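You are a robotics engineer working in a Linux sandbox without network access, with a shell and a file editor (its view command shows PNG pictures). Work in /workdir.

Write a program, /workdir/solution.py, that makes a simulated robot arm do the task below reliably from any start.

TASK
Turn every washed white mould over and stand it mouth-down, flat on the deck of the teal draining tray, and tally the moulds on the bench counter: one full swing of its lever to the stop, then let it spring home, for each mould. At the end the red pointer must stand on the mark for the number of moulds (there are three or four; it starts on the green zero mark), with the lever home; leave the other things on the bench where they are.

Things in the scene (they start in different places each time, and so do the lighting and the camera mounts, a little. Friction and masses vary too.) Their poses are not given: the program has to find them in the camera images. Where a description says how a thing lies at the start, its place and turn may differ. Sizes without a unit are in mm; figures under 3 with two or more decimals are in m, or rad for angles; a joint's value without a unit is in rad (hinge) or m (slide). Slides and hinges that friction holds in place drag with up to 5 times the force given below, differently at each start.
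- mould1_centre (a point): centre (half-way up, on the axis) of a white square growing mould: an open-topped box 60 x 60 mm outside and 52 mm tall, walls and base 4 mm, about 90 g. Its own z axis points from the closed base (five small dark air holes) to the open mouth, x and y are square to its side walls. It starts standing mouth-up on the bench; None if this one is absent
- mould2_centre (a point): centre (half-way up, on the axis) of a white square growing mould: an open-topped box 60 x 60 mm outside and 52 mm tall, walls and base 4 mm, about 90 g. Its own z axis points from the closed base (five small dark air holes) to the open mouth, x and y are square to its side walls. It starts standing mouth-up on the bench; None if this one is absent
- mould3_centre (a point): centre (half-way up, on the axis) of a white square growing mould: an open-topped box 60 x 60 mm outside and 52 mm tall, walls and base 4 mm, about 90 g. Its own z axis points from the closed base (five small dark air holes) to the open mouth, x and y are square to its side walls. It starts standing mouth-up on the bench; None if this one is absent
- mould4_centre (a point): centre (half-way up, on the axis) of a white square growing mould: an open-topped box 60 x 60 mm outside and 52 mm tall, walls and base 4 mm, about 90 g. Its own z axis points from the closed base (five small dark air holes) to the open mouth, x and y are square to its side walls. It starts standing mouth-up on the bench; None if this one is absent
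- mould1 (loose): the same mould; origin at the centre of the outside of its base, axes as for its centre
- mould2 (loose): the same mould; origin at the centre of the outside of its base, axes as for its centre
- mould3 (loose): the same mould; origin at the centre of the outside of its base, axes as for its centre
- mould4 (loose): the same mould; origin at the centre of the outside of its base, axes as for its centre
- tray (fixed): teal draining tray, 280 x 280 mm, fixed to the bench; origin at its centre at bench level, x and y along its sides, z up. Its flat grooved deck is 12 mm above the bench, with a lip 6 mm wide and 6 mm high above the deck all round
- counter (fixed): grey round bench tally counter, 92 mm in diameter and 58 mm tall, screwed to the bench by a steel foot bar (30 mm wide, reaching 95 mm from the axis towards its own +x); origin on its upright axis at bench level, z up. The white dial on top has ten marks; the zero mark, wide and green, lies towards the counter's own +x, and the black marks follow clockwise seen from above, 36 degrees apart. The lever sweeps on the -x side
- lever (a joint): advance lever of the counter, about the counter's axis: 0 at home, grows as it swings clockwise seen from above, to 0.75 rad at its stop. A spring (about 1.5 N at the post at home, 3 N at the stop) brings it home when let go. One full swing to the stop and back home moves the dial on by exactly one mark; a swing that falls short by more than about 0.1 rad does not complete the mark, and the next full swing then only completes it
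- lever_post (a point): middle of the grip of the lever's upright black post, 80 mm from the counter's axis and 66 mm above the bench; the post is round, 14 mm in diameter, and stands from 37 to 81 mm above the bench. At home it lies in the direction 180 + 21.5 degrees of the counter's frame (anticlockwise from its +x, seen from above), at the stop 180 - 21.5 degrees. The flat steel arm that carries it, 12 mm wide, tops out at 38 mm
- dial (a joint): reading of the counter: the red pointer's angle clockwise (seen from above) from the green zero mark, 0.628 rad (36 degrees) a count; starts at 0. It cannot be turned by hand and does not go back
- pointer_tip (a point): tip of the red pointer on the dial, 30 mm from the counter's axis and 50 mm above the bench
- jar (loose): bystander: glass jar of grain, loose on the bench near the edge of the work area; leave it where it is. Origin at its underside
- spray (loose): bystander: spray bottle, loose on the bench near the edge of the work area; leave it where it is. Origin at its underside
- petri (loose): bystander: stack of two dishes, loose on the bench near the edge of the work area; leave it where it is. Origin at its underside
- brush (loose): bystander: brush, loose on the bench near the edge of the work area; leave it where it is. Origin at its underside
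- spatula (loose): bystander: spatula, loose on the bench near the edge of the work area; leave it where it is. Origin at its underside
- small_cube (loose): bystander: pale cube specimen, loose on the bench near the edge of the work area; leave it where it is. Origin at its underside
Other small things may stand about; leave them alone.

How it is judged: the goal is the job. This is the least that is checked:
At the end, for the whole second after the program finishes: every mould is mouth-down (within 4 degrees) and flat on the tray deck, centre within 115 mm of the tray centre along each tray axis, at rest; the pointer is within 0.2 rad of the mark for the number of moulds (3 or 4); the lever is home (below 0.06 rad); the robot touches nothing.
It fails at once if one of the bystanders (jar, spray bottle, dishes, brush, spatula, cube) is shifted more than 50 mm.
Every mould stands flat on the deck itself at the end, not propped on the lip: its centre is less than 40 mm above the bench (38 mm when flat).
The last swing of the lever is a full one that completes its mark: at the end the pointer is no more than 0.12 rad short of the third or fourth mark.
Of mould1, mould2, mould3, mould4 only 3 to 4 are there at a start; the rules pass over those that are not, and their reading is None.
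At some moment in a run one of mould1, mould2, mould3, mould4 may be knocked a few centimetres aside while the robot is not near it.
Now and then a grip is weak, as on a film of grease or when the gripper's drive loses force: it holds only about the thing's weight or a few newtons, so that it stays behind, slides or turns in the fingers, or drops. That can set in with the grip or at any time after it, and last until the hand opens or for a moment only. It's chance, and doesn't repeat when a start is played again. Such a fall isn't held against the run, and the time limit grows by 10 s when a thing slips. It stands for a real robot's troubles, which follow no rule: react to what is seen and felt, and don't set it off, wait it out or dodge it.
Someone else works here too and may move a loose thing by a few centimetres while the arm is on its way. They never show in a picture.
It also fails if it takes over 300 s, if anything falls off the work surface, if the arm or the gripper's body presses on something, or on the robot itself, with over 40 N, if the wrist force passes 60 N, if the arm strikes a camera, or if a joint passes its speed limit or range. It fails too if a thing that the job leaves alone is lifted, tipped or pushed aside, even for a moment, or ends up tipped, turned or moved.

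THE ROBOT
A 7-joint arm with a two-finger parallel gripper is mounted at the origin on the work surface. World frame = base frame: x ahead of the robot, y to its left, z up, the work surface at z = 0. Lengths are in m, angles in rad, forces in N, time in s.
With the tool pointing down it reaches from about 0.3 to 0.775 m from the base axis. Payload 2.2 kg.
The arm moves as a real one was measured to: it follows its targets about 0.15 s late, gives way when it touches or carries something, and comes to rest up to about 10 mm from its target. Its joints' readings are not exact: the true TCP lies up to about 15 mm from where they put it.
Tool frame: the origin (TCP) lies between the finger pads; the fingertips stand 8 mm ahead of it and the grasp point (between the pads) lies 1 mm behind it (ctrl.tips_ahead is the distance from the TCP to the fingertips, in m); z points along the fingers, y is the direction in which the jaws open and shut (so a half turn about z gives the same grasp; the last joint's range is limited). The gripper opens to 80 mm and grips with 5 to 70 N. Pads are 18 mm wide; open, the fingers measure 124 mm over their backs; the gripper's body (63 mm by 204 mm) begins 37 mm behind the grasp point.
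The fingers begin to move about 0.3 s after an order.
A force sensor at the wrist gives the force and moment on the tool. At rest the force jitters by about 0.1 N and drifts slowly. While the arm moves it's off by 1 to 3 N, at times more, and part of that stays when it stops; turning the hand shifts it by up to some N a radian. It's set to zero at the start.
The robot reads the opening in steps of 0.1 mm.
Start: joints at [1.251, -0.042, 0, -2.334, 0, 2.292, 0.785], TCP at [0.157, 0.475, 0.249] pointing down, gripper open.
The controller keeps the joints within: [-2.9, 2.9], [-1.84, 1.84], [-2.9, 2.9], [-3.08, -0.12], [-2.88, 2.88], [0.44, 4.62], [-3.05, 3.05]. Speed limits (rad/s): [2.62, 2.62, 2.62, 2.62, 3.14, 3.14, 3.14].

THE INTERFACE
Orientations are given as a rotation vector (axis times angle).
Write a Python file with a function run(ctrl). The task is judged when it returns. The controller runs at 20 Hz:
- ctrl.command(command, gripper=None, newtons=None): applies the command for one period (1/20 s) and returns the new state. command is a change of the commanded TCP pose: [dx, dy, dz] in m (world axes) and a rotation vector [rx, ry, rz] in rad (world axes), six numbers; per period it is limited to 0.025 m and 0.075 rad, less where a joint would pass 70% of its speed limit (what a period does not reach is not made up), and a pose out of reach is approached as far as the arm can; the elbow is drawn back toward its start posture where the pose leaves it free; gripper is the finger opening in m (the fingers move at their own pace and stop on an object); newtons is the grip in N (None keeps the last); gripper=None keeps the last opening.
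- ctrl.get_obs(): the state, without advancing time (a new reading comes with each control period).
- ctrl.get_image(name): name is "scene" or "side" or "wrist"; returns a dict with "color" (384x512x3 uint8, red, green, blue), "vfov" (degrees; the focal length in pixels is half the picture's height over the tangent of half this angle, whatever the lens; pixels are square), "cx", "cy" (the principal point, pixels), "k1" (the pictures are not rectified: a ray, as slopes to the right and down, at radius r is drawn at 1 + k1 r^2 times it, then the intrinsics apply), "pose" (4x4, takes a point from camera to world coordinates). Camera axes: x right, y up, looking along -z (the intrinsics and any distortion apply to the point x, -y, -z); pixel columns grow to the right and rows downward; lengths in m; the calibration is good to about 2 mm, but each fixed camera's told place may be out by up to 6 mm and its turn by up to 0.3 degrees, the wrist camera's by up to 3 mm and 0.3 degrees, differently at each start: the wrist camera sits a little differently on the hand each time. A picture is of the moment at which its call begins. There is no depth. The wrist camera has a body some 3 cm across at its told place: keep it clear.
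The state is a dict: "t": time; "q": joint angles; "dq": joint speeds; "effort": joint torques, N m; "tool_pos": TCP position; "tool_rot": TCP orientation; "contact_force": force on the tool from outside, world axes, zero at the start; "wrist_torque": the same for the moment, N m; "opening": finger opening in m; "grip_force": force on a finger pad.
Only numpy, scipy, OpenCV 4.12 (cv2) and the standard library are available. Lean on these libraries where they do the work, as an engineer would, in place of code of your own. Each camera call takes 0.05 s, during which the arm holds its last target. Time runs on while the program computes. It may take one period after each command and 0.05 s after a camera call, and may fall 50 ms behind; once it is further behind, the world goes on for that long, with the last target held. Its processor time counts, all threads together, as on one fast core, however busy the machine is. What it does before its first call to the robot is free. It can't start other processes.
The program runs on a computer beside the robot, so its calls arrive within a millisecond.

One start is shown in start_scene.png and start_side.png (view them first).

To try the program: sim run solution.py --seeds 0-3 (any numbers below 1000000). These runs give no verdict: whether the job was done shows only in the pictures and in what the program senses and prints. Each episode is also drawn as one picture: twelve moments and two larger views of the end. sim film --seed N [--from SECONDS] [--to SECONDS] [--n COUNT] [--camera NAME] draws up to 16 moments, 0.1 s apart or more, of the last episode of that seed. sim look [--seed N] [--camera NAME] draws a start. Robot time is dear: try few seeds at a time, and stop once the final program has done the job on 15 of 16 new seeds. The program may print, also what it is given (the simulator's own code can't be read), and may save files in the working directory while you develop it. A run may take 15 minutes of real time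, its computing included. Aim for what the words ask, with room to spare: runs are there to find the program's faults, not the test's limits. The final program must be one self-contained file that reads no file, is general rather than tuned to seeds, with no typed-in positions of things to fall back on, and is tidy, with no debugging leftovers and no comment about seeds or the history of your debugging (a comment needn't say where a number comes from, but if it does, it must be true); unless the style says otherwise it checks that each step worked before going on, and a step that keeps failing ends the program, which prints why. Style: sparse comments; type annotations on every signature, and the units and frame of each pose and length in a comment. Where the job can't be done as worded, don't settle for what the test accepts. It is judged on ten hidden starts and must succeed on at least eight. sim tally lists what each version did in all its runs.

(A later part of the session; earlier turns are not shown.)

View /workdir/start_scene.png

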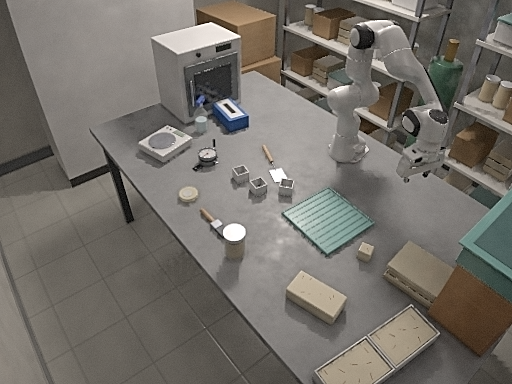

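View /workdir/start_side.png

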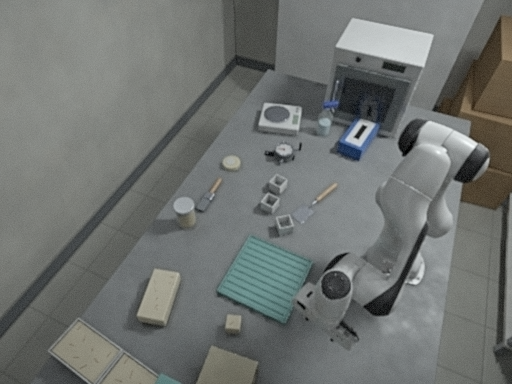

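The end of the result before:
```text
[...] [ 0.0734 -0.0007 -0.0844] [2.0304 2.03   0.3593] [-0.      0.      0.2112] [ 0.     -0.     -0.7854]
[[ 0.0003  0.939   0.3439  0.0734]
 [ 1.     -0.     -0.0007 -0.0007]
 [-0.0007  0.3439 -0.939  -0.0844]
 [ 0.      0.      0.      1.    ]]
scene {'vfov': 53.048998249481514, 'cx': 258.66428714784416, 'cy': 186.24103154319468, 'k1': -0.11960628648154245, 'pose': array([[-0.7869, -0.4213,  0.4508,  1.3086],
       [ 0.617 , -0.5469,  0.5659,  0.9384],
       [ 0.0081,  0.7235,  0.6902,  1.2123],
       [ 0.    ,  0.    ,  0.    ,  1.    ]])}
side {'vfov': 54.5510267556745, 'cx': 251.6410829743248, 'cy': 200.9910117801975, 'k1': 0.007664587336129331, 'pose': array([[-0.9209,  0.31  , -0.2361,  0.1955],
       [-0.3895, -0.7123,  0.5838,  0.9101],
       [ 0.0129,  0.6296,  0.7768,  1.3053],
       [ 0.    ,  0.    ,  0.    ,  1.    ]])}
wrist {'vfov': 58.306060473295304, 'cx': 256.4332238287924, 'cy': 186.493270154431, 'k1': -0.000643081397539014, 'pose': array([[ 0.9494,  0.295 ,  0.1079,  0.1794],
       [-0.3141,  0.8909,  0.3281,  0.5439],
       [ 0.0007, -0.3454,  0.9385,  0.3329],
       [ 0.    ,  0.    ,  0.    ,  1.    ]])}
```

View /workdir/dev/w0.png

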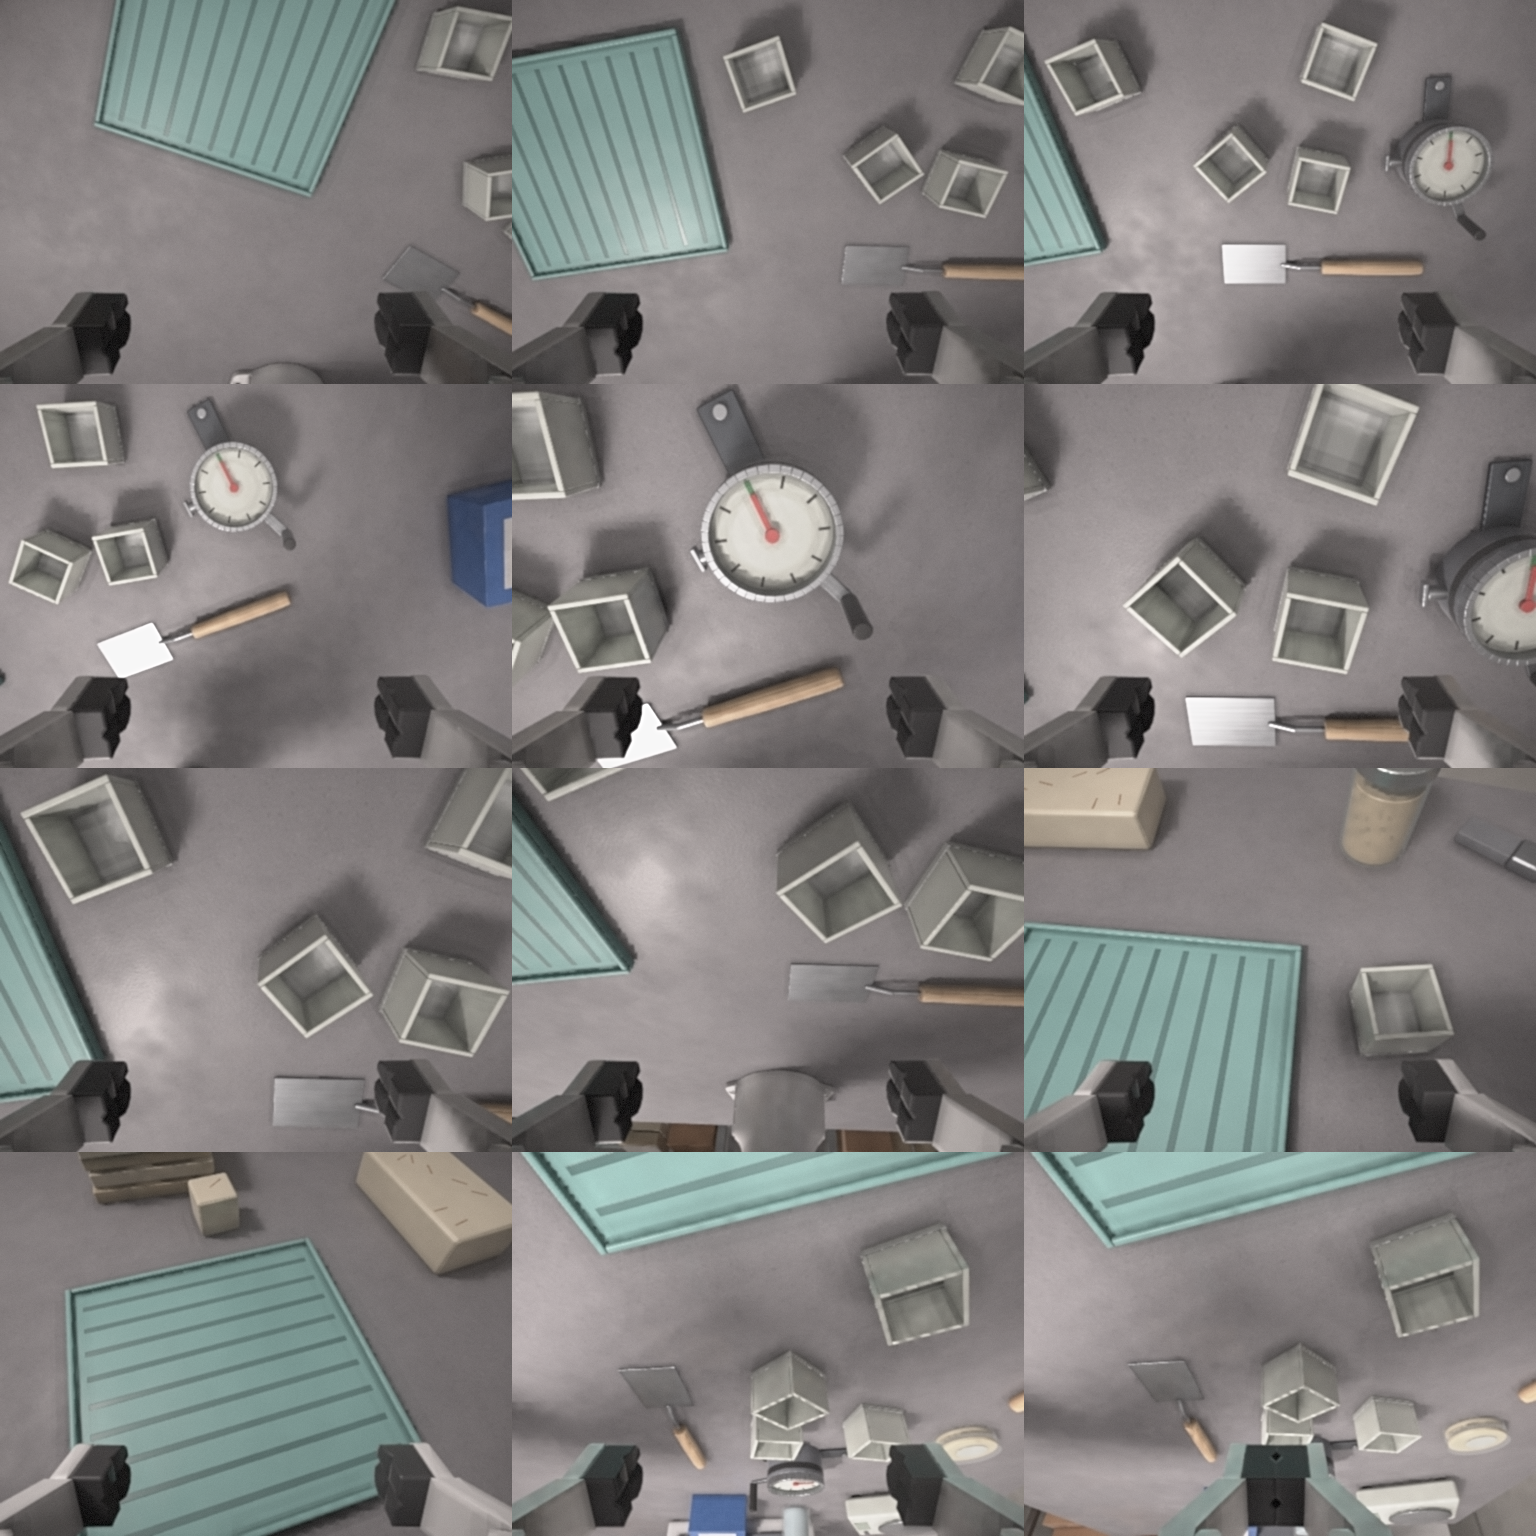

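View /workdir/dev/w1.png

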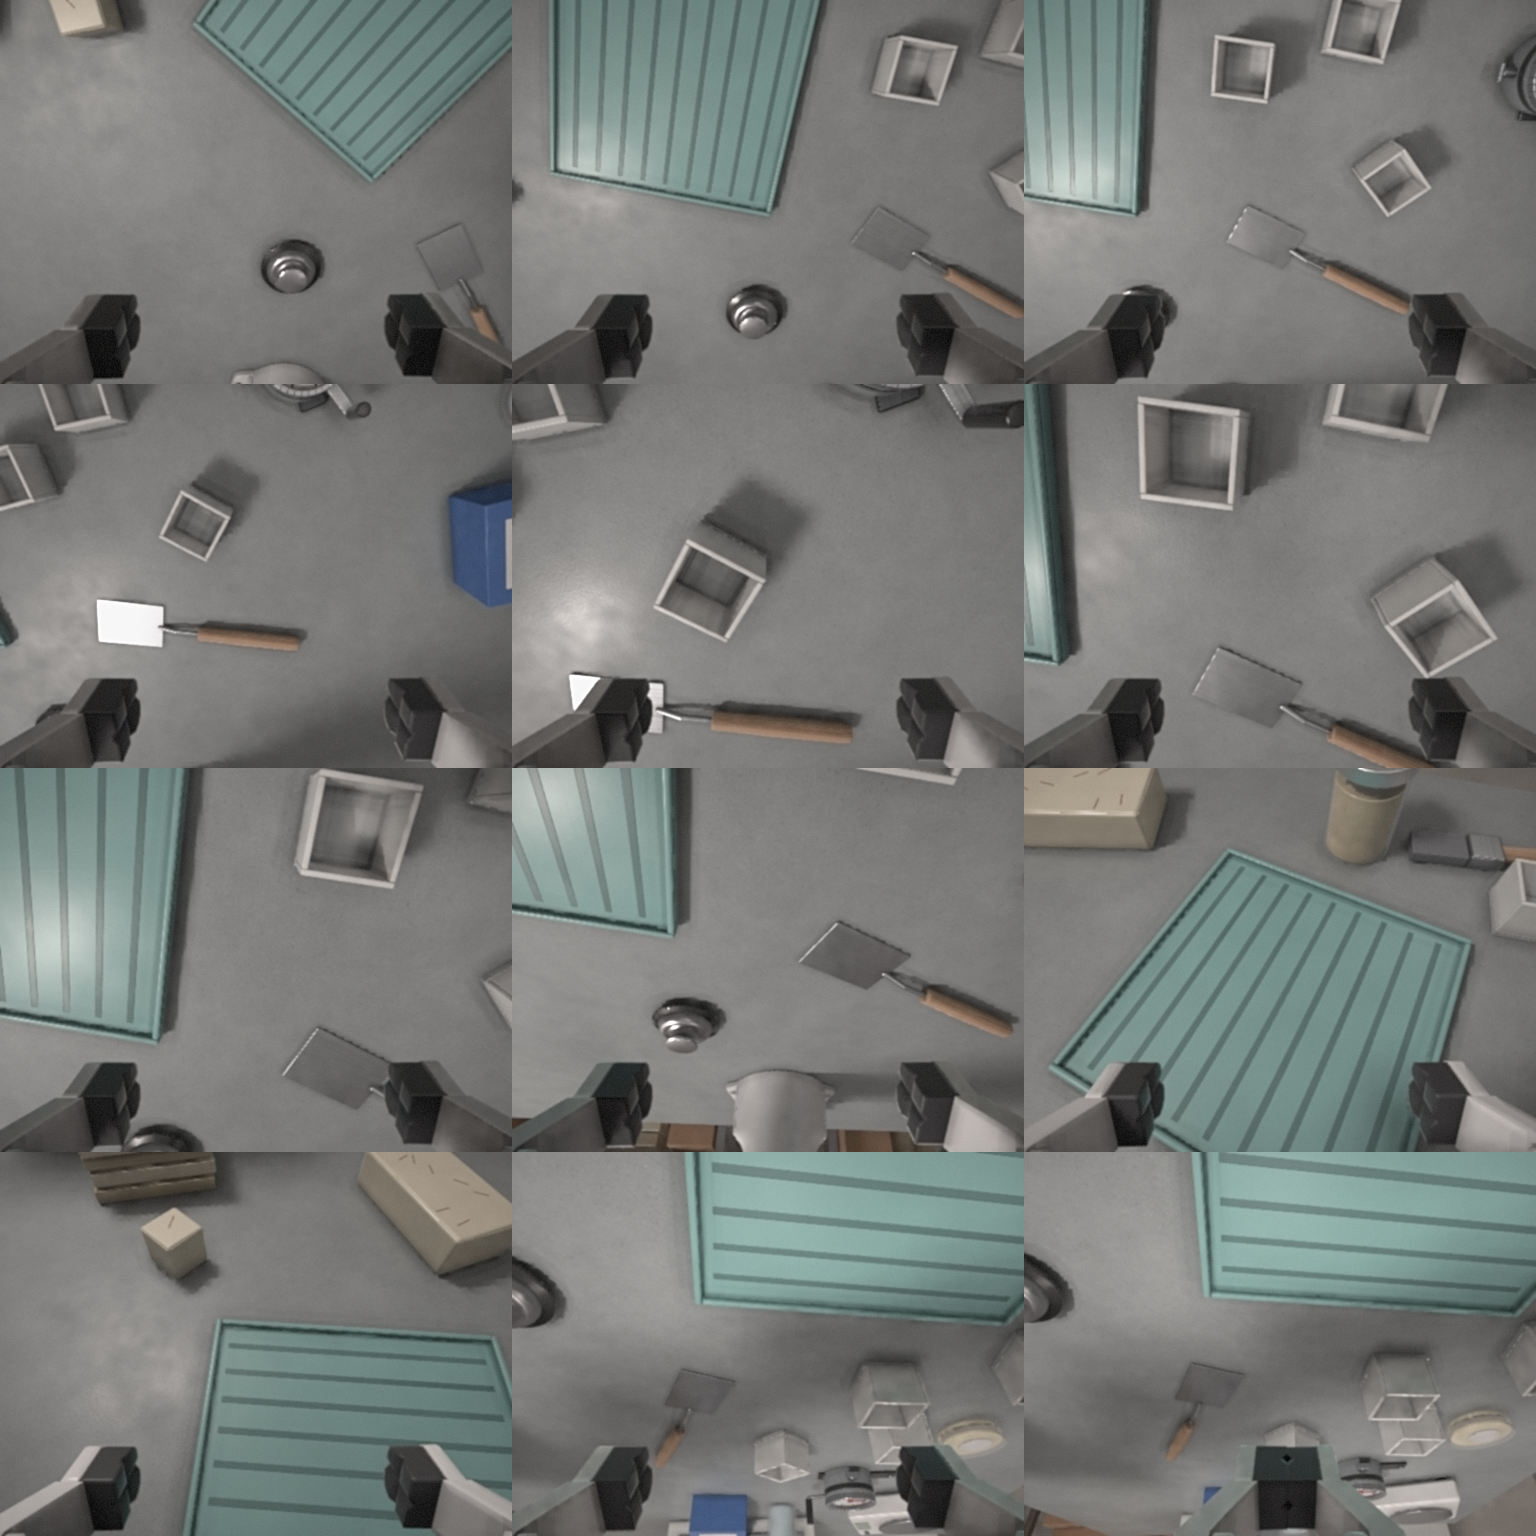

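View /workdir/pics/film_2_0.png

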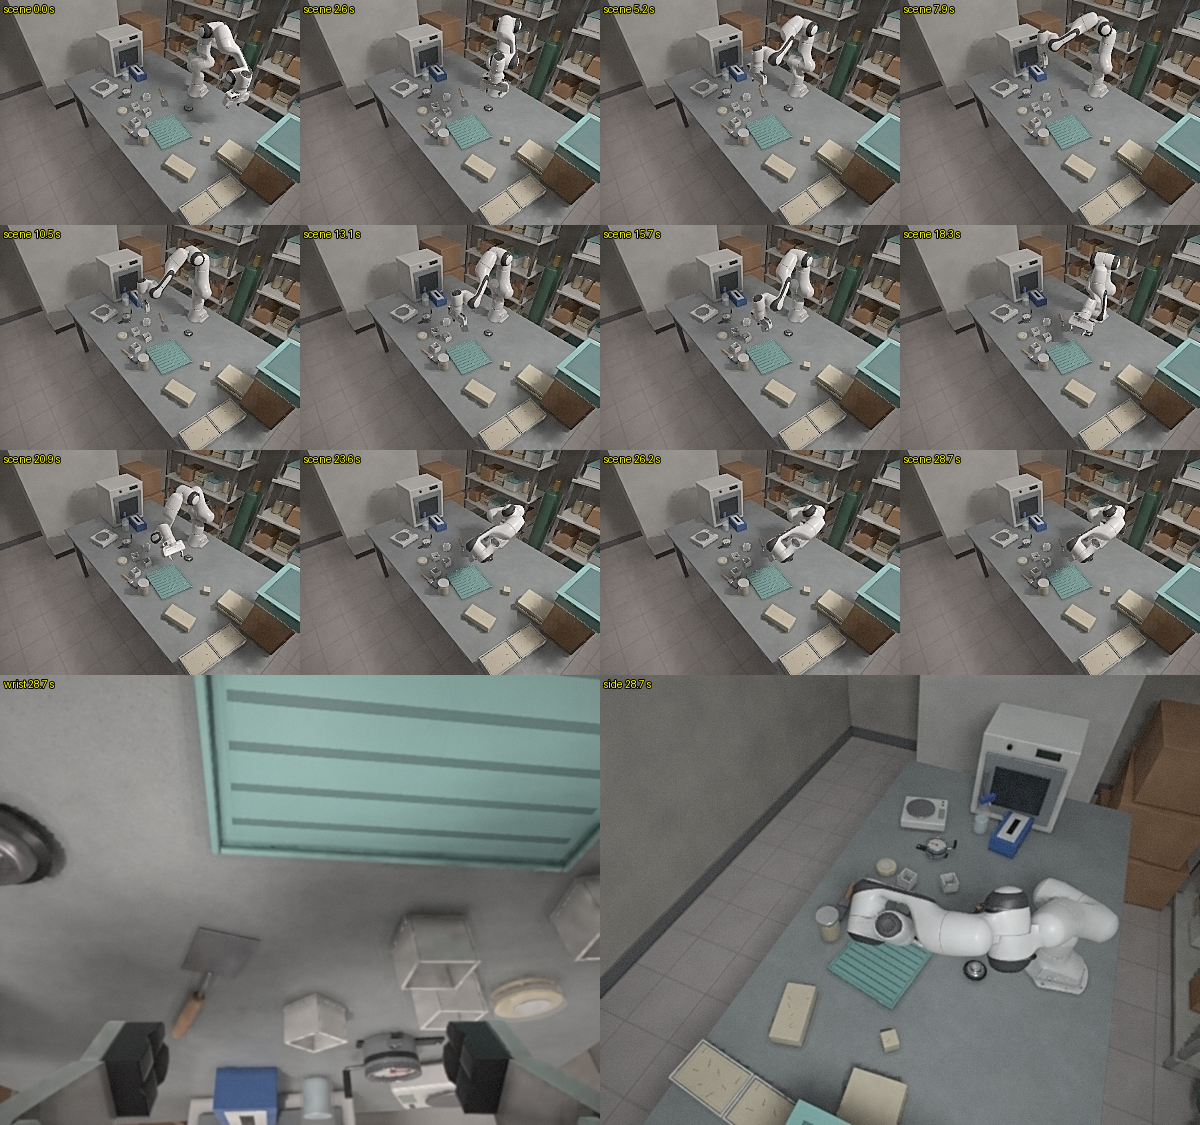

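```bash
cd /workdir; for s in $(seq 4 27); do sim look --seed $s --camera side >/dev/null; done; python3 -c "
import cv2,numpy as np
im=[cv2.resize(cv2.imread(f'pics/look_{i}.png')[90:360,140:410],None,fx=1.2,fy=1.2,interpolation=cv2.INTER_CUBIC) for i in range(13,37)]
cv2.imwrite('dev/m.png',np.vstack([np.hstack(im[i*6:i*6+6]) for i in range(4)]))"
cat > dev/a2.py <<'E'
import pickle,numpy as np,glob
from scipy.spatial.transform import Rotation as R
np.set_printoptions(precision=2,suppress=True,linewidth=150)
DH=[(0,.333,0),(0,0,-np.pi/2),(0,.316,np.pi/2),(.0825,0,np.pi/2),(-.0825,.384,-np.pi/2),(0,0,np.pi/2),(.088,0,np.pi/2)]
F=np.eye(4);F[:3,:3]=R.from_euler('z',-np.pi/4).as_matrix();F[2,3]=.2112
def fk(q):
    T=np.eye(4);Ts=[]
    for (a,d,al),t in zip(DH,q):
        c,s,ca,sa=np.cos(t),np.sin(t),np.cos(al),np.sin(al)
        T=T@np.array([[c,-s,0,a],[s*ca,c*ca,-sa,-d*sa],[s*sa,c*sa,ca,d*ca],[0,0,0,1]]);Ts.append(T)
    T=T@F;Ts=np.array(Ts)
    return T,np.vstack([np.cross(Ts[:,:3,2],T[:3,3]-Ts[:,:3,3]).T,Ts[:,:3,2].T])
log,imgs=pickle.load(open(sorted(glob.glob('dev/p1_*.pkl'))[0],'rb'))
q0=np.array([1.251, -0.042, 0, -2.334, 0, 2.292, 0.785])
ts=[o['t'] for n,im,o in imgs if n=='wrist'][1:12]
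for name,w in (('all',np.ones(7)),('q3',np.array([0,0,1,0,0,0,0.])),('no1',np.array([0,1,1,1,1,1,0.]))):
 for k in (0,.01,.02,.05,.1,.3):
  q=q0.copy();E=[]
  for l in log:
    for it in range(3):
        T,J=fk(q);e=np.r_[l['cp']-T[:3,3],(R.from_rotvec(l['cr'])*R.from_matrix(T[:3,:3]).inv()).as_rotvec()]
        P=np.linalg.pinv(J);q=q+P@e
        if it==0:q=q+k*(np.eye(7)-P@J)@(w*(q0-q))
    if any(abs(l['t']-t)<.01 for t in ts):E.append(q[2]-l['q'][2])
  print(name,k,np.array(E))
for l in log[50:130:3]: print(round(l['t'],2),l['q'],(l['tool_pos']-l['cp'])*1e3,l['contact_force'])
E
python3 dev/a2.py
```

View /workdir/dev/m.png

```text
all 0 [-0.1  -0.25 -0.43 -0.63 -0.76 -0.83 -0.82 -0.73  0.71  0.5   0.81]
all 0.01 [-0.09 -0.25 -0.43 -0.62 -0.73 -0.78 -0.76 -0.66  0.37 -0.06 -0.04]
all 0.02 [-0.09 -0.25 -0.42 -0.62 -0.71 -0.76 -0.74 -0.64  0.19 -0.22 -0.25]
all 0.05 [-0.09 -0.25 -0.42 -0.62 -0.68 -0.74 -0.74 -0.61 -0.07 -0.3  -0.37]
all 0.1 [-0.09 -0.26 -0.42 -0.62 -0.66 -0.75 -0.74 -0.6  -0.2  -0.3  -0.39]
all 0.3 [-0.09 -0.26 -0.42 -0.62 -0.65 -0.75 -0.74 -0.59 -0.23 -0.3  -0.39]
q3 0 [-0.1  -0.25 -0.43 -0.63 -0.76 -0.83 -0.82 -0.73  0.71  0.5   0.81]
q3 0.01 [-0.06 -0.16 -0.25 -0.34 -0.38 -0.37 -0.31 -0.23 -0.03 -0.15  0.39]
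q3 0.02 [-0.03 -0.08 -0.12 -0.16 -0.16 -0.15 -0.12 -0.07 -0.13 -0.16  0.5 ]
q3 0.05 [ 0.04  0.07  0.09  0.1   0.08  0.01 -0.03 -0.03 -0.02 -0.02  0.79]
q3 0.1 [ 0.12  0.17  0.21  0.22  0.15  0.01 -0.07 -0.06  0.08  0.06  0.94]
q3 0.3 [ 0.19  0.24  0.28  0.3   0.16 -0.04 -0.12 -0.08  0.15  0.09  1.04]
no1 0 [-0.1  -0.25 -0.43 -0.63 -0.76 -0.83 -0.82 -0.73  0.71  0.5   0.81]
no1 0.01 [-0.05 -0.14 -0.23 -0.32 -0.36 -0.35 -0.29 -0.22 -0.06 -0.11  0.15]
no1 0.02 [-0.02 -0.06 -0.1  -0.14 -0.14 -0.14 -0.11 -0.06 -0.15 -0.06  0.06]
no1 0.05 [ 0.06  0.08  0.1   0.11  0.09  0.01 -0.03 -0.04 -0.05  0.09 -0.11]
no1 0.1 [ 0.14  0.18  0.21  0.23  0.16  0.   -0.07 -0.07  0.02  0.13 -0.17]
no1 0.3 [ 0.19  0.24  0.28  0.3   0.16 -0.04 -0.12 -0.08  0.05  0.12 -0.18]
2.85 [ 0.78 -0.31 -0.18 -2.34 -0.06  2.06  0.91] [-5.67  9.28 -1.41] [-0.49  0.57 -0.03]
3.0 [ 0.76 -0.31 -0.18 -2.34 -0.06  2.06  0.91] [-18.6   23.87  -1.44] [-2.22  0.74 -0.21]
3.15 [ 0.7  -0.3  -0.19 -2.34 -0.06  2.06  0.91] [-27.91  32.1   -1.04] [-0.65  0.89  0.97]
3.3 [ 0.64 -0.28 -0.22 -2.31 -0.06  2.06  0.92] [-30.25  31.54  -0.23] [-0.45  1.05 -0.95]
3.45 [ 0.58 -0.24 -0.26 -2.28 -0.06  2.06  0.94] [-27.1   24.82   0.05] [-0.53 -0.24  1.36]
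3.6 [ 0.53 -0.2  -0.28 -2.23 -0.06  2.06  0.96] [-18.21  13.36  -0.39] [-0.24 -1.08 -1.99]
3.75 [ 0.5  -0.16 -0.28 -2.2  -0.06  2.06  0.98] [-5.29 -0.04 -1.49] [ 1.69 -0.65 -0.07]
3.9 [ 0.49 -0.15 -0.28 -2.18 -0.06  2.06  1.  ] [ 0.24 -2.63 -2.66] [-0.75 -0.12 -0.28]
4.05 [ 0.48 -0.14 -0.27 -2.18 -0.06  2.06  1.01] [ 0.22 -0.16 -2.38] [-0.85  0.66  0.04]
4.2 [ 0.47 -0.14 -0.26 -2.18 -0.06  2.06  1.01] [ 0.17 -0.23 -2.09] [-0.71 -0.02 -0.07]
4.35 [ 0.45 -0.14 -0.24 -2.18 -0.05  2.06  1.01] [ 0.19 -0.78 -1.91] [-0.74  0.16  0.17]
4.65 [ 0.43 -0.14 -0.23 -2.18 -0.05  2.06  1.01] [ 0.05  4.19 -1.61] [-0.61 -0.02 -0.02]
4.8 [ 0.42 -0.14 -0.22 -2.18 -0.05  2.06  1.01] [ 0.6  23.9  -1.74] [-0.88  1.33  0.5 ]
4.95 [ 0.38 -0.14 -0.23 -2.18 -0.05  2.05  0.98] [ 3.32 40.98 -2.24] [-2.02  0.52 -0.31]
5.1 [ 0.33 -0.14 -0.26 -2.18 -0.05  2.05  0.9 ] [ 6.79 44.48 -3.11] [-0.48  1.22 -0.24]
5.25 [ 0.27 -0.14 -0.29 -2.18 -0.05  2.05  0.81] [ 7.1  38.13 -3.96] [-0.42  0.75 -2.51]
5.4 [ 0.21 -0.14 -0.33 -2.18 -0.05  2.05  0.73] [ 3.61 25.67 -4.61] [-1.36 -1.79 -1.48]
5.55 [ 0.17 -0.14 -0.34 -2.18 -0.05  2.05  0.67] [ 0.31  8.51 -3.46] [ 0.22 -1.63  0.66]
5.7 [ 0.15 -0.14 -0.34 -2.17 -0.05  2.05  0.65] [-0.63 -0.63 -2.24] [-0.93 -0.82 -0.2 ]
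5.85 [ 0.15 -0.14 -0.33 -2.17 -0.05  2.05  0.64] [-0.11  1.95 -1.95] [-0.68  0.35 -0.08]
6.0 [ 0.13 -0.14 -0.31 -2.17 -0.05  2.05  0.64] [ 0.05  2.88 -1.57] [-1.2  -0.14  0.2 ]
6.15 [ 0.12 -0.14 -0.3  -2.17 -0.05  2.05  0.64] [-0.18  1.76 -1.24] [-0.64  0.14 -0.07]
6.45 [ 0.09 -0.14 -0.27 -2.17 -0.05  2.05  0.64] [ 0.15  2.45 -0.66] [-0.77  0.1  -0.17]
6.6 [ 0.08 -0.14 -0.27 -2.17 -0.05  2.05  0.64] [ 5.75 15.61 -0.58] [-0.56  1.26 -0.44]
6.75 [ 0.05 -0.14 -0.27 -2.17 -0.05  2.05  0.64] [14.48 30.92 -0.72] [0.44 1.28 0.69]
6.9 [-0.01 -0.14 -0.28 -2.18 -0.05  2.05  0.63] [20.83 38.11 -2.18] [-0.19  0.62 -0.86]
7.05 [-0.07 -0.14 -0.3  -2.18 -0.05  2.05  0.62] [22.1  37.29 -3.35] [ 0.72  0.44 -0.62]
```

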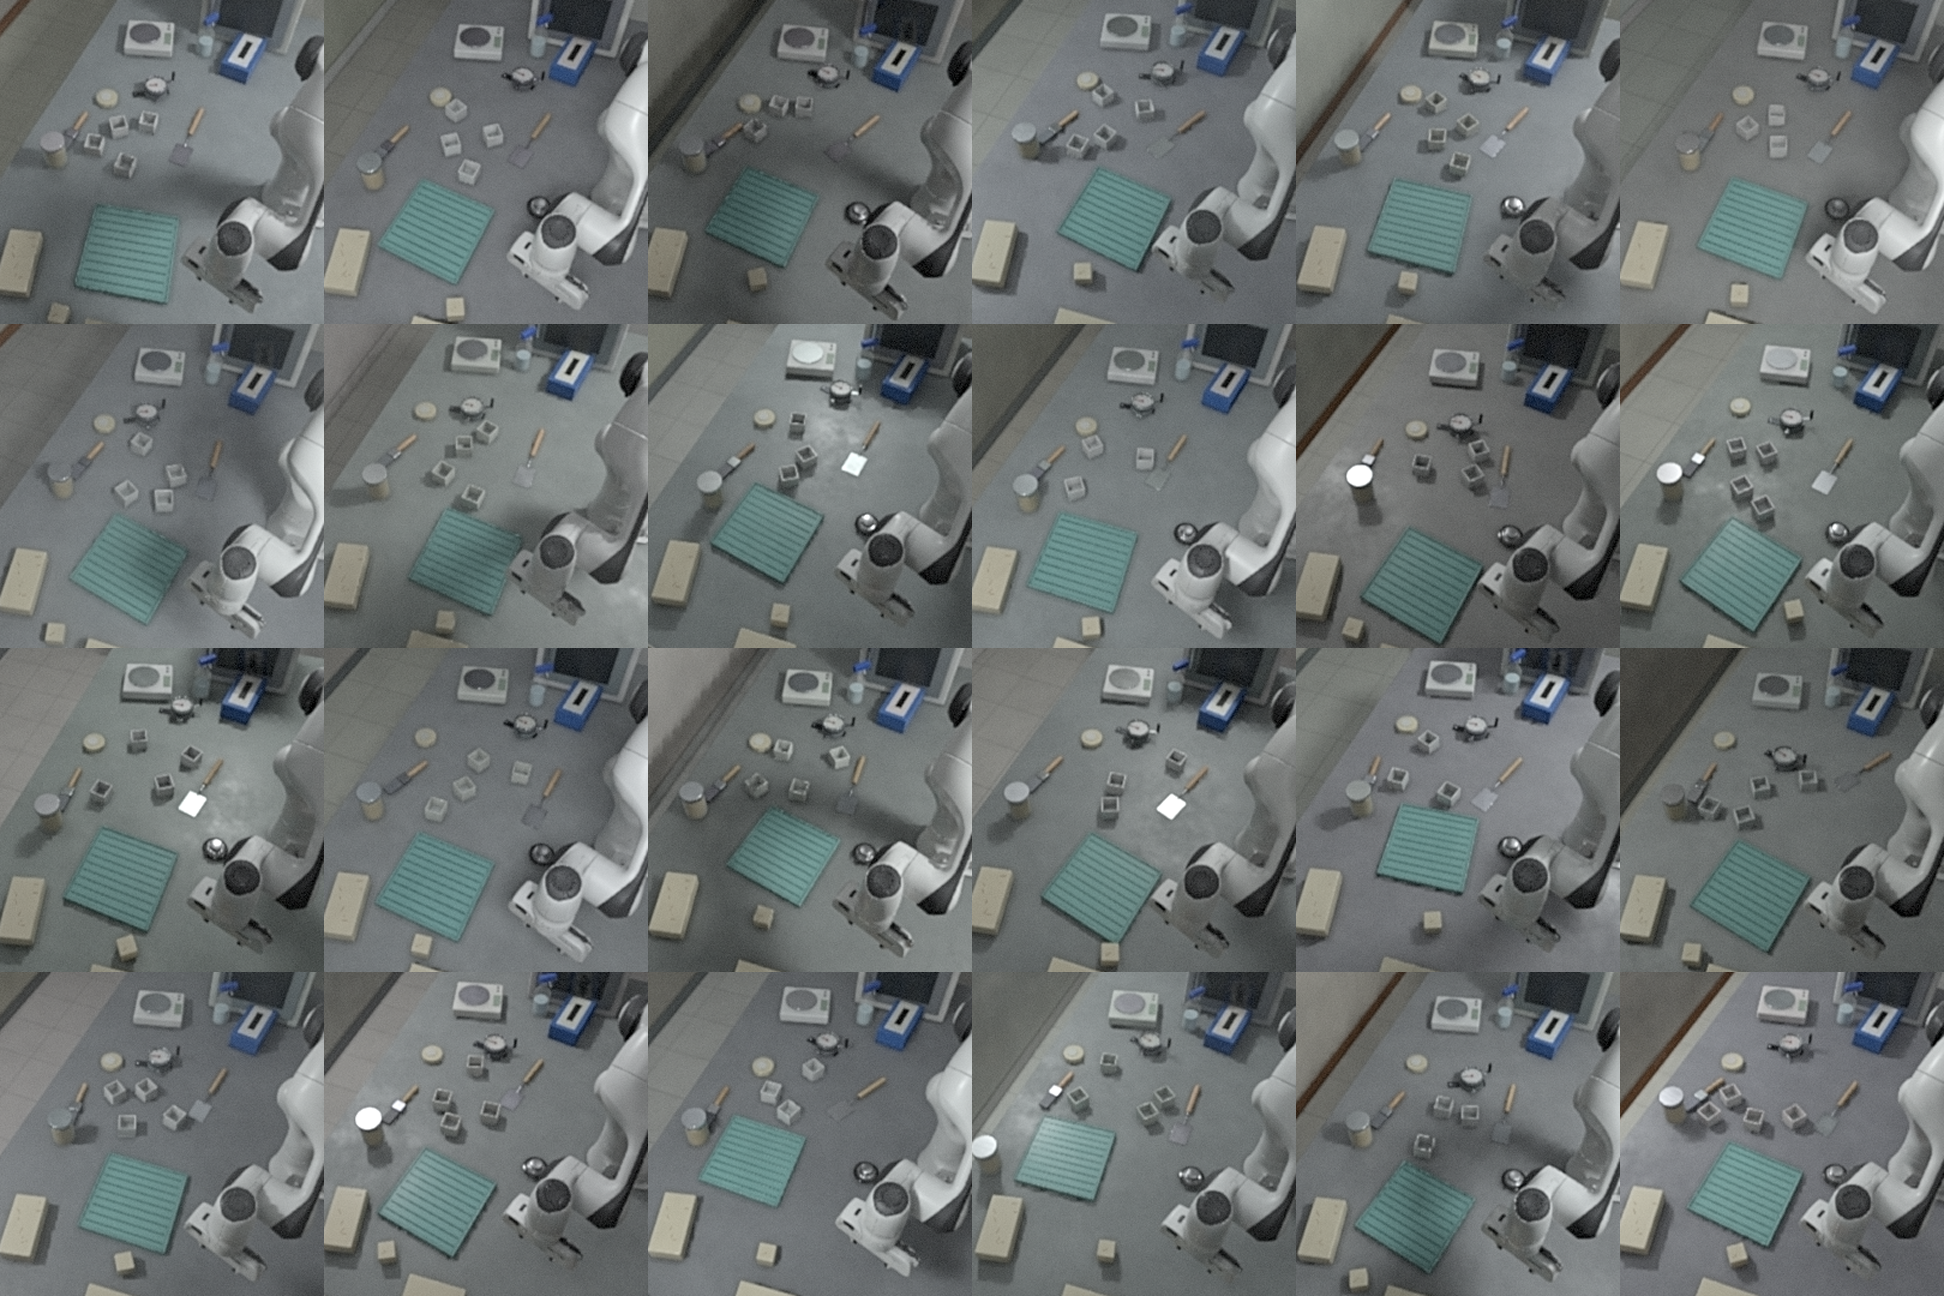

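```bash
cd /workdir; cat > dev/probe2.py <<'E'
import numpy as np, pickle, time
from scipy.spatial.transform import Rotation as R
def run(ctrl):
    log=[];imgs=[]
    o=ctrl.get_obs()
    S={'p':np.array(o['tool_pos']),'r':R.from_rotvec(o['tool_rot'])}
    def step(d,g=None):
        o=ctrl.command(d,g); S['p']=S['p']+d[:3]; S['r']=R.from_rotvec(d[3:])*S['r']
        log.append(dict(o,cp=S['p'].copy(),cr=S['r'].as_rotvec())); return o
    def snap(n,tag):
        o=ctrl.get_obs(); im=ctrl.get_image(n); imgs.append((tag,dict(im),dict(o)))
    def move(p,r,v=.42,w=1.1,hold=5):
        dp=np.array(p)-S['p']; dr=(r*S['r'].inv()).as_rotvec()
        n=int(max(np.linalg.norm(dp)/v,np.linalg.norm(dr)/w,.3)*1.57*20)
        s=(1-np.cos(np.linspace(0,np.pi,n+1)))/2
        for i,k in enumerate(np.diff(s)):
            step(np.r_[dp*k,dr*k])
            if i==n//2+2: snap('wrist','fly')
        for _ in range(hold): o=step(np.zeros(6))
    def ori(yaw,tilt=0): return R.from_euler('z',yaw)*R.from_euler('y',tilt)*R.from_euler('x',np.pi)
    for n in ('scene','side'): snap(n,n)
    for x,y,t in [(.34,.36,-.5),(.36,.14,-.5),(.36,-.08,-.5),(.36,-.28,-.5),(.6,-.28,-.25),(.62,-.08,-.25),(.62,.12,-.25),(.58,.32,-.25)]:
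        move((x,y,.38),ori(0,t)); snap('wrist','stop')
    print(ctrl.get_obs()['t'])
    pickle.dump((log,imgs),open(f'/workdir/dev/p2_{int(time.time()*1000)%100000000}.pkl','wb'))
E
sim run dev/probe2.py --seeds 6; sim run dev/probe2.py --seeds 12;  sim run dev/probe2.py --seeds 14; sim run dev/probe2.py --seeds 27
python3 - <<'E'
import pickle,glob,cv2,numpy as np
for k,f in enumerate(sorted(glob.glob('dev/p2_*.pkl'))):
    log,imgs=pickle.load(open(f,'rb'))
    W=[im['color'][...,::-1] for t,im,o in imgs if t=='stop']+[[im['color'][...,::-1] for t,im,o in imgs if t=='fly'][5]]
    cv2.imwrite(f'dev/w{k}.png',np.vstack([np.hstack(W[i*3:3+i*3]) for i in range(3)]))
E
```

View /workdir/dev/w0.png

View /workdir/dev/w1.png

```text
seed 6: ran (11.45 s)
  peaks (forces smoothed over 0.04 s; joint_speed as a share of its limit): {'wrist_N': 3.98, 'joint_speed': 0.69}
  printed:
    10.15
seed 6 drawn, picture: /workdir/pics/film_3_6.png
1 run
seed 12: ran (11.45 s)
  peaks (forces smoothed over 0.04 s; joint_speed as a share of its limit): {'wrist_N': 3.97, 'joint_speed': 0.69}
  printed:
    10.15
seed 12 drawn, picture: /workdir/pics/film_4_12.png
1 run
seed 14: ran (11.45 s)
  peaks (forces smoothed over 0.04 s; joint_speed as a share of its limit): {'wrist_N': 3.98, 'joint_speed': 0.69}
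  printed:
    10.15
seed 14 drawn, picture: /workdir/pics/film_5_14.png
1 run
seed 27: ran (11.45 s)
  peaks (forces smoothed over 0.04 s; joint_speed as a share of its limit): {'wrist_N': 3.98, 'joint_speed': 0.69}
  printed:
    10.15
seed 27 drawn, picture: /workdir/pics/film_6_27.png
1 run
```

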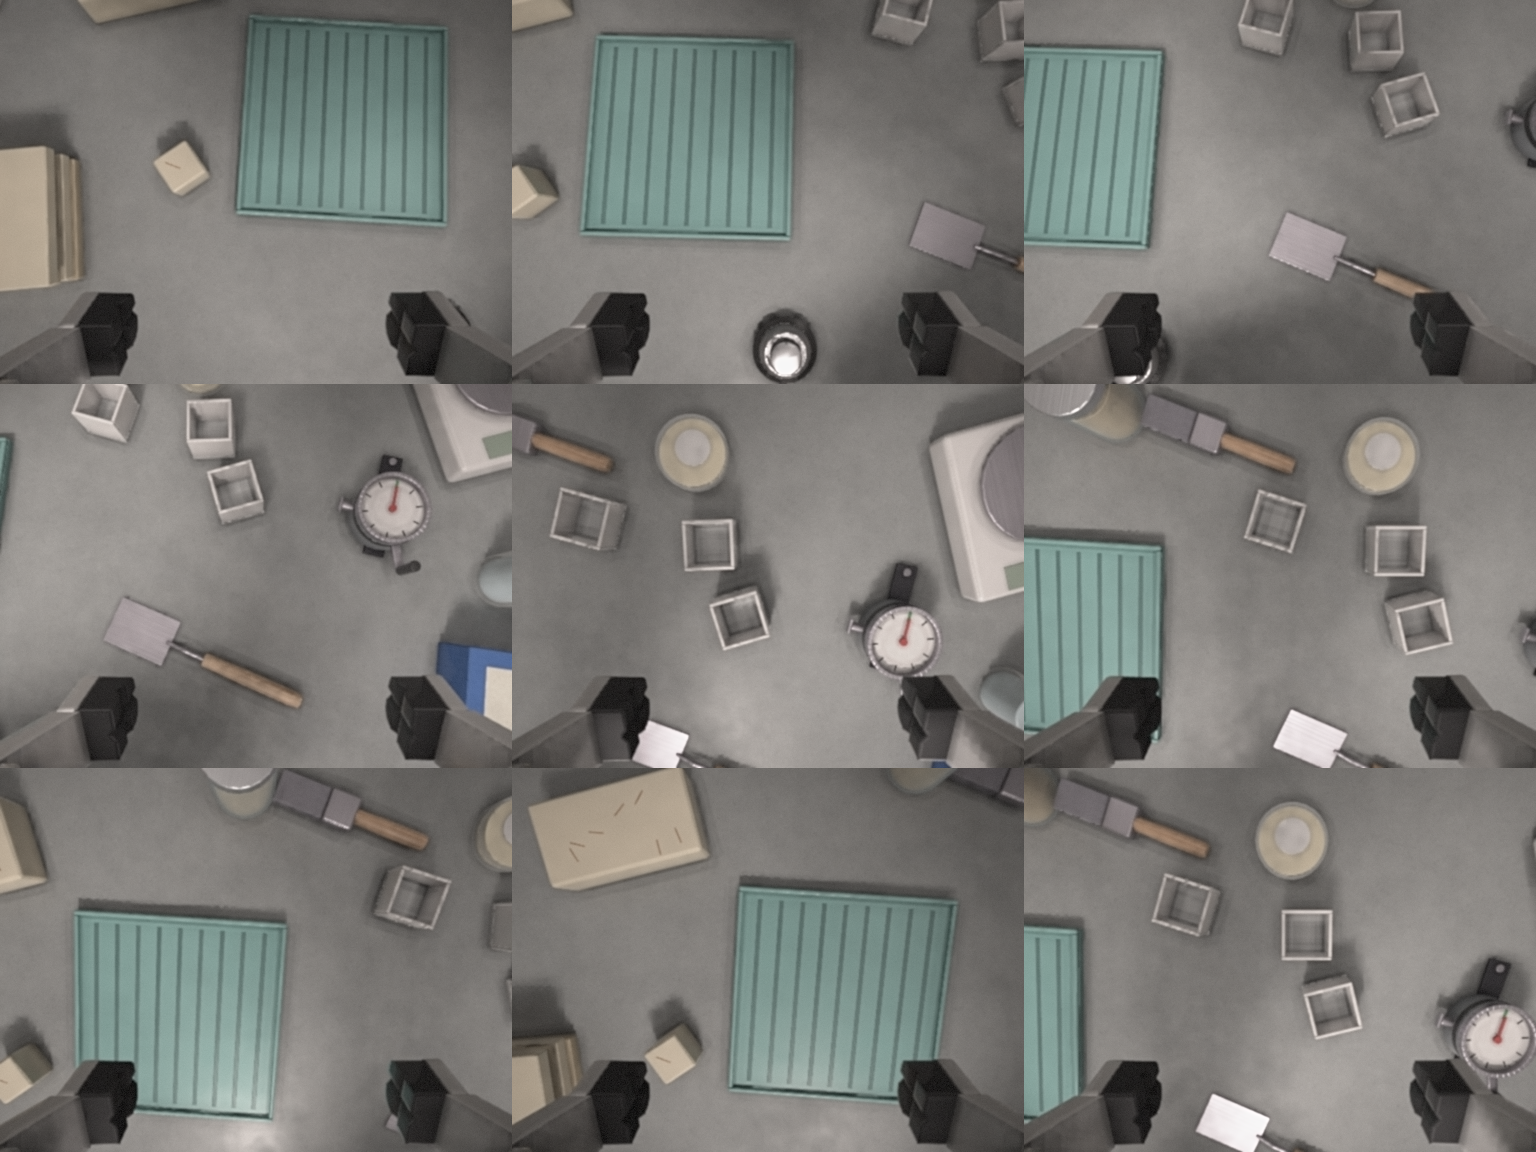

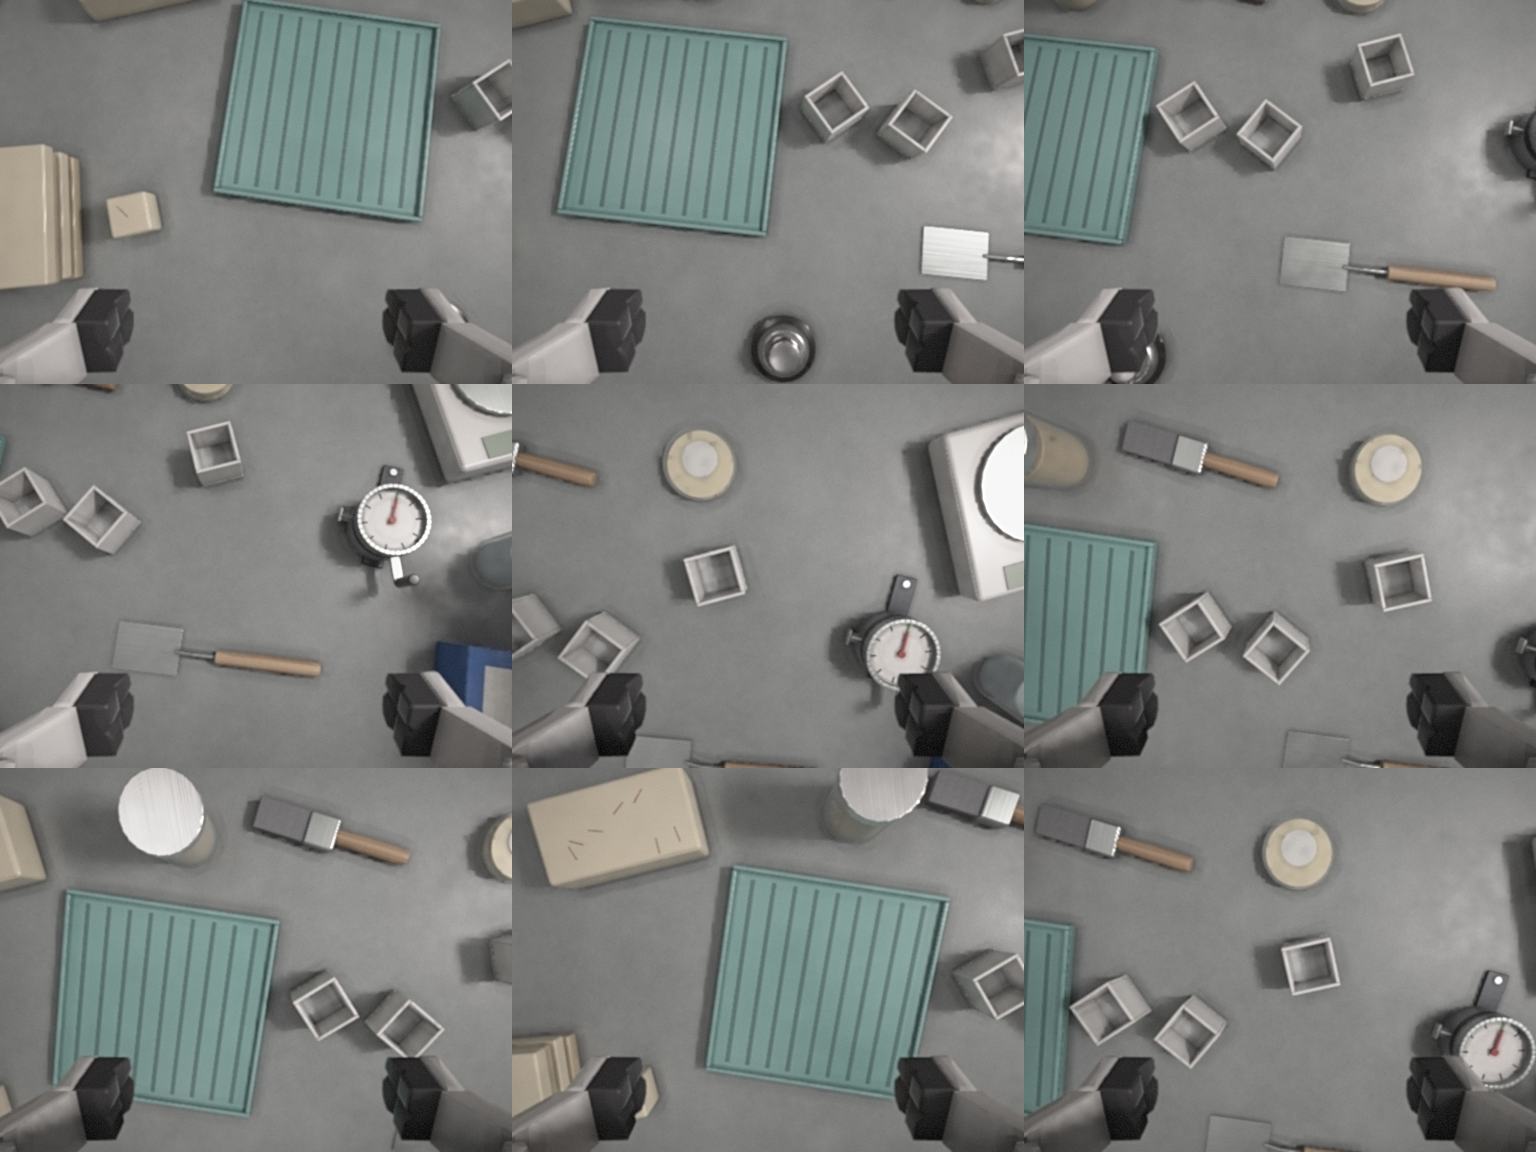

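```bash
cd /workdir; cat > dev/vis.py <<'E'
import numpy as np, cv2
from scipy.spatial.transform import Rotation
def pose(p,rv):
    T=np.eye(4);T[:3,:3]=cv2.Rodrigues(np.asarray(rv,float))[0];T[:3,3]=p;return T
class View:
    def __init__(s,im,hand=True):
        c=im['color'];h,w=c.shape[:2]
        s.f=h/2/np.tan(np.radians(im['vfov'])/2)
        s.K=np.array([[s.f,0,im['cx']],[0,s.f,im['cy']],[0,0,1]])
        s.rgb=cv2.undistort(c,s.K,np.array([im['k1'],0,0,0]))
        f=s.rgb.astype(np.float32)
        s.grey=np.log(f.mean(2)+10)
        s.teal=(f[...,1]+f[...,2]-2*f[...,0])/(f.sum(2)+30)
        s.T=im['pose']@np.diag([1,-1,-1,1.]);s.eye=s.T[:3,3]
        s.P=s.K@np.linalg.inv(s.T)[:3]
        s.ok=np.zeros((h,w),np.uint8);s.ok[3:-3,3:-3]=1
        s.ok[280:,:155]=0;s.ok[280:,360:]=0
    def project(s,X):
        u=X@s.P[:,:3].T+s.P[:,3];return u[...,:2]/np.maximum(u[...,2:],1e-3)
    def onplane(s,uv,z):
        d=np.c_[uv,np.ones(len(uv))]@np.linalg.inv(s.K).T@s.T[:3,:3].T
        return s.eye+d*((z-s.eye[2])/d[:,2])[:,None]
def sample(img,uv,interp=cv2.INTER_LINEAR):
    uv=uv.astype(np.float32);return cv2.remap(img,uv[...,0],uv[...,1],interp)
E
cat > dev/a3.py <<'E'
import sys;sys.path.insert(0,'dev')
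from vis import *
import pickle,glob
from scipy.optimize import least_squares
np.set_printoptions(precision=1,suppress=True,linewidth=150)
C=np.array([[x,y,z] for x in(-.14,.14) for y in(-.14,.14) for z in(0,.018)])
def contour(v):
    m=(cv2.GaussianBlur(v.teal,(0,0),.7)>.07).astype(np.uint8)
    cs=cv2.findContours(m,cv2.RETR_EXTERNAL,cv2.CHAIN_APPROX_NONE)[0]
    if not cs:return None
    c=max(cs,key=cv2.contourArea)
    if cv2.contourArea(c)<8000:return None
    c=c[:,0];return c[v.ok[c[:,1],c[:,0]]>0][::4].astype(float),len(c)/4
def res(x,v,c):
    T=pose(x[:3],x[3:]);u=v.project(C@T[:3,:3].T+T[:3,3])
    h=u[cv2.convexHull(u.astype(np.float32),returnPoints=False)[:,0]]
    d=np.roll(h,-1,0)-h;n=np.c_[d[:,1],-d[:,0]]/np.linalg.norm(d,axis=1)[:,None]
    return ((c[:,None]-h)*n).sum(2).max(1)+.5
for f in sorted(glob.glob('dev/p2_*.pkl')):
    log,imgs=pickle.load(open(f,'rb'));print(f)
    for t,im,o in imgs[2:]:
        v=View(im);c=contour(v)
        if c is None or len(c[0])<.85*c[1]:continue
        c=c[0];w=v.onplane(c,.015);x0=np.r_[(w.max(0)+w.min(0))[:2]/2,0,0]
        r=least_squares(lambda x:res(np.r_[x[:3],0,0,x[3]],v,c),x0,loss='soft_l1',f_scale=.5)
        print(t,r.x*1e3,np.abs(r.fun).mean().round(2),v.eye*1e3)
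E
python3 dev/a3.py
```

```text
dev/p2_18488660.pkl
stop [523.9 244.    2.9 -50.6] 0.42 [365.7 363.6 483.1]
fly [521.7 243.5   3.1 -45.7] 0.4 [393.6 257.3 484.3]
stop [520.4 242.8   2.7 -43.5] 0.42 [386.5 140.  486.5]
stop [517.8 240.9 -11.8 -54.6] 7.37 [661.6 123.1 477.3]
fly [519.8 236.   -2.5 -51.3] 0.48 [640.  216.3 479.1]
stop [521.8 235.5  -0.6 -50.1] 0.66 [621.3 322.5 477.9]
dev/p2_18499681.pkl
stop [ 536.9  267.1    9.5 -131.2] 0.68 [365.7 363.6 483.1]
fly [ 535.1  265.    10.6 -127.8] 0.71 [393.6 257.3 484.3]
stop [ 533.8  261.9   10.4 -128.5] 0.59 [386.5 140.  486.5]
fly [ 536.8  257.3    4.1 -130.6] 0.56 [640.  216.3 479.1]
stop [ 538.3  258.9    5.2 -134.5] 0.42 [621.3 322.5 477.9]
dev/p2_18512011.pkl
stop [ 441.7  377.1    0.8 -129.5] 0.48 [365.7 363.6 483.1]
dev/p2_18525314.pkl
stop [479.7 290.4   8.3 -37.6] 0.34 [365.7 363.6 483.1]
fly [479.1 287.6   6.2 -36.8] 0.44 [393.6 257.3 484.3]
stop [478.2 285.2   4.7 -33.7] 0.5 [386.5 140.  486.5]
fly [479.7 280.2   0.4 -39.6] 0.4 [640.  216.3 479.1]
stop [481.7 281.9   2.8 -40.2] 0.5 [621.3 322.5 477.9]
```

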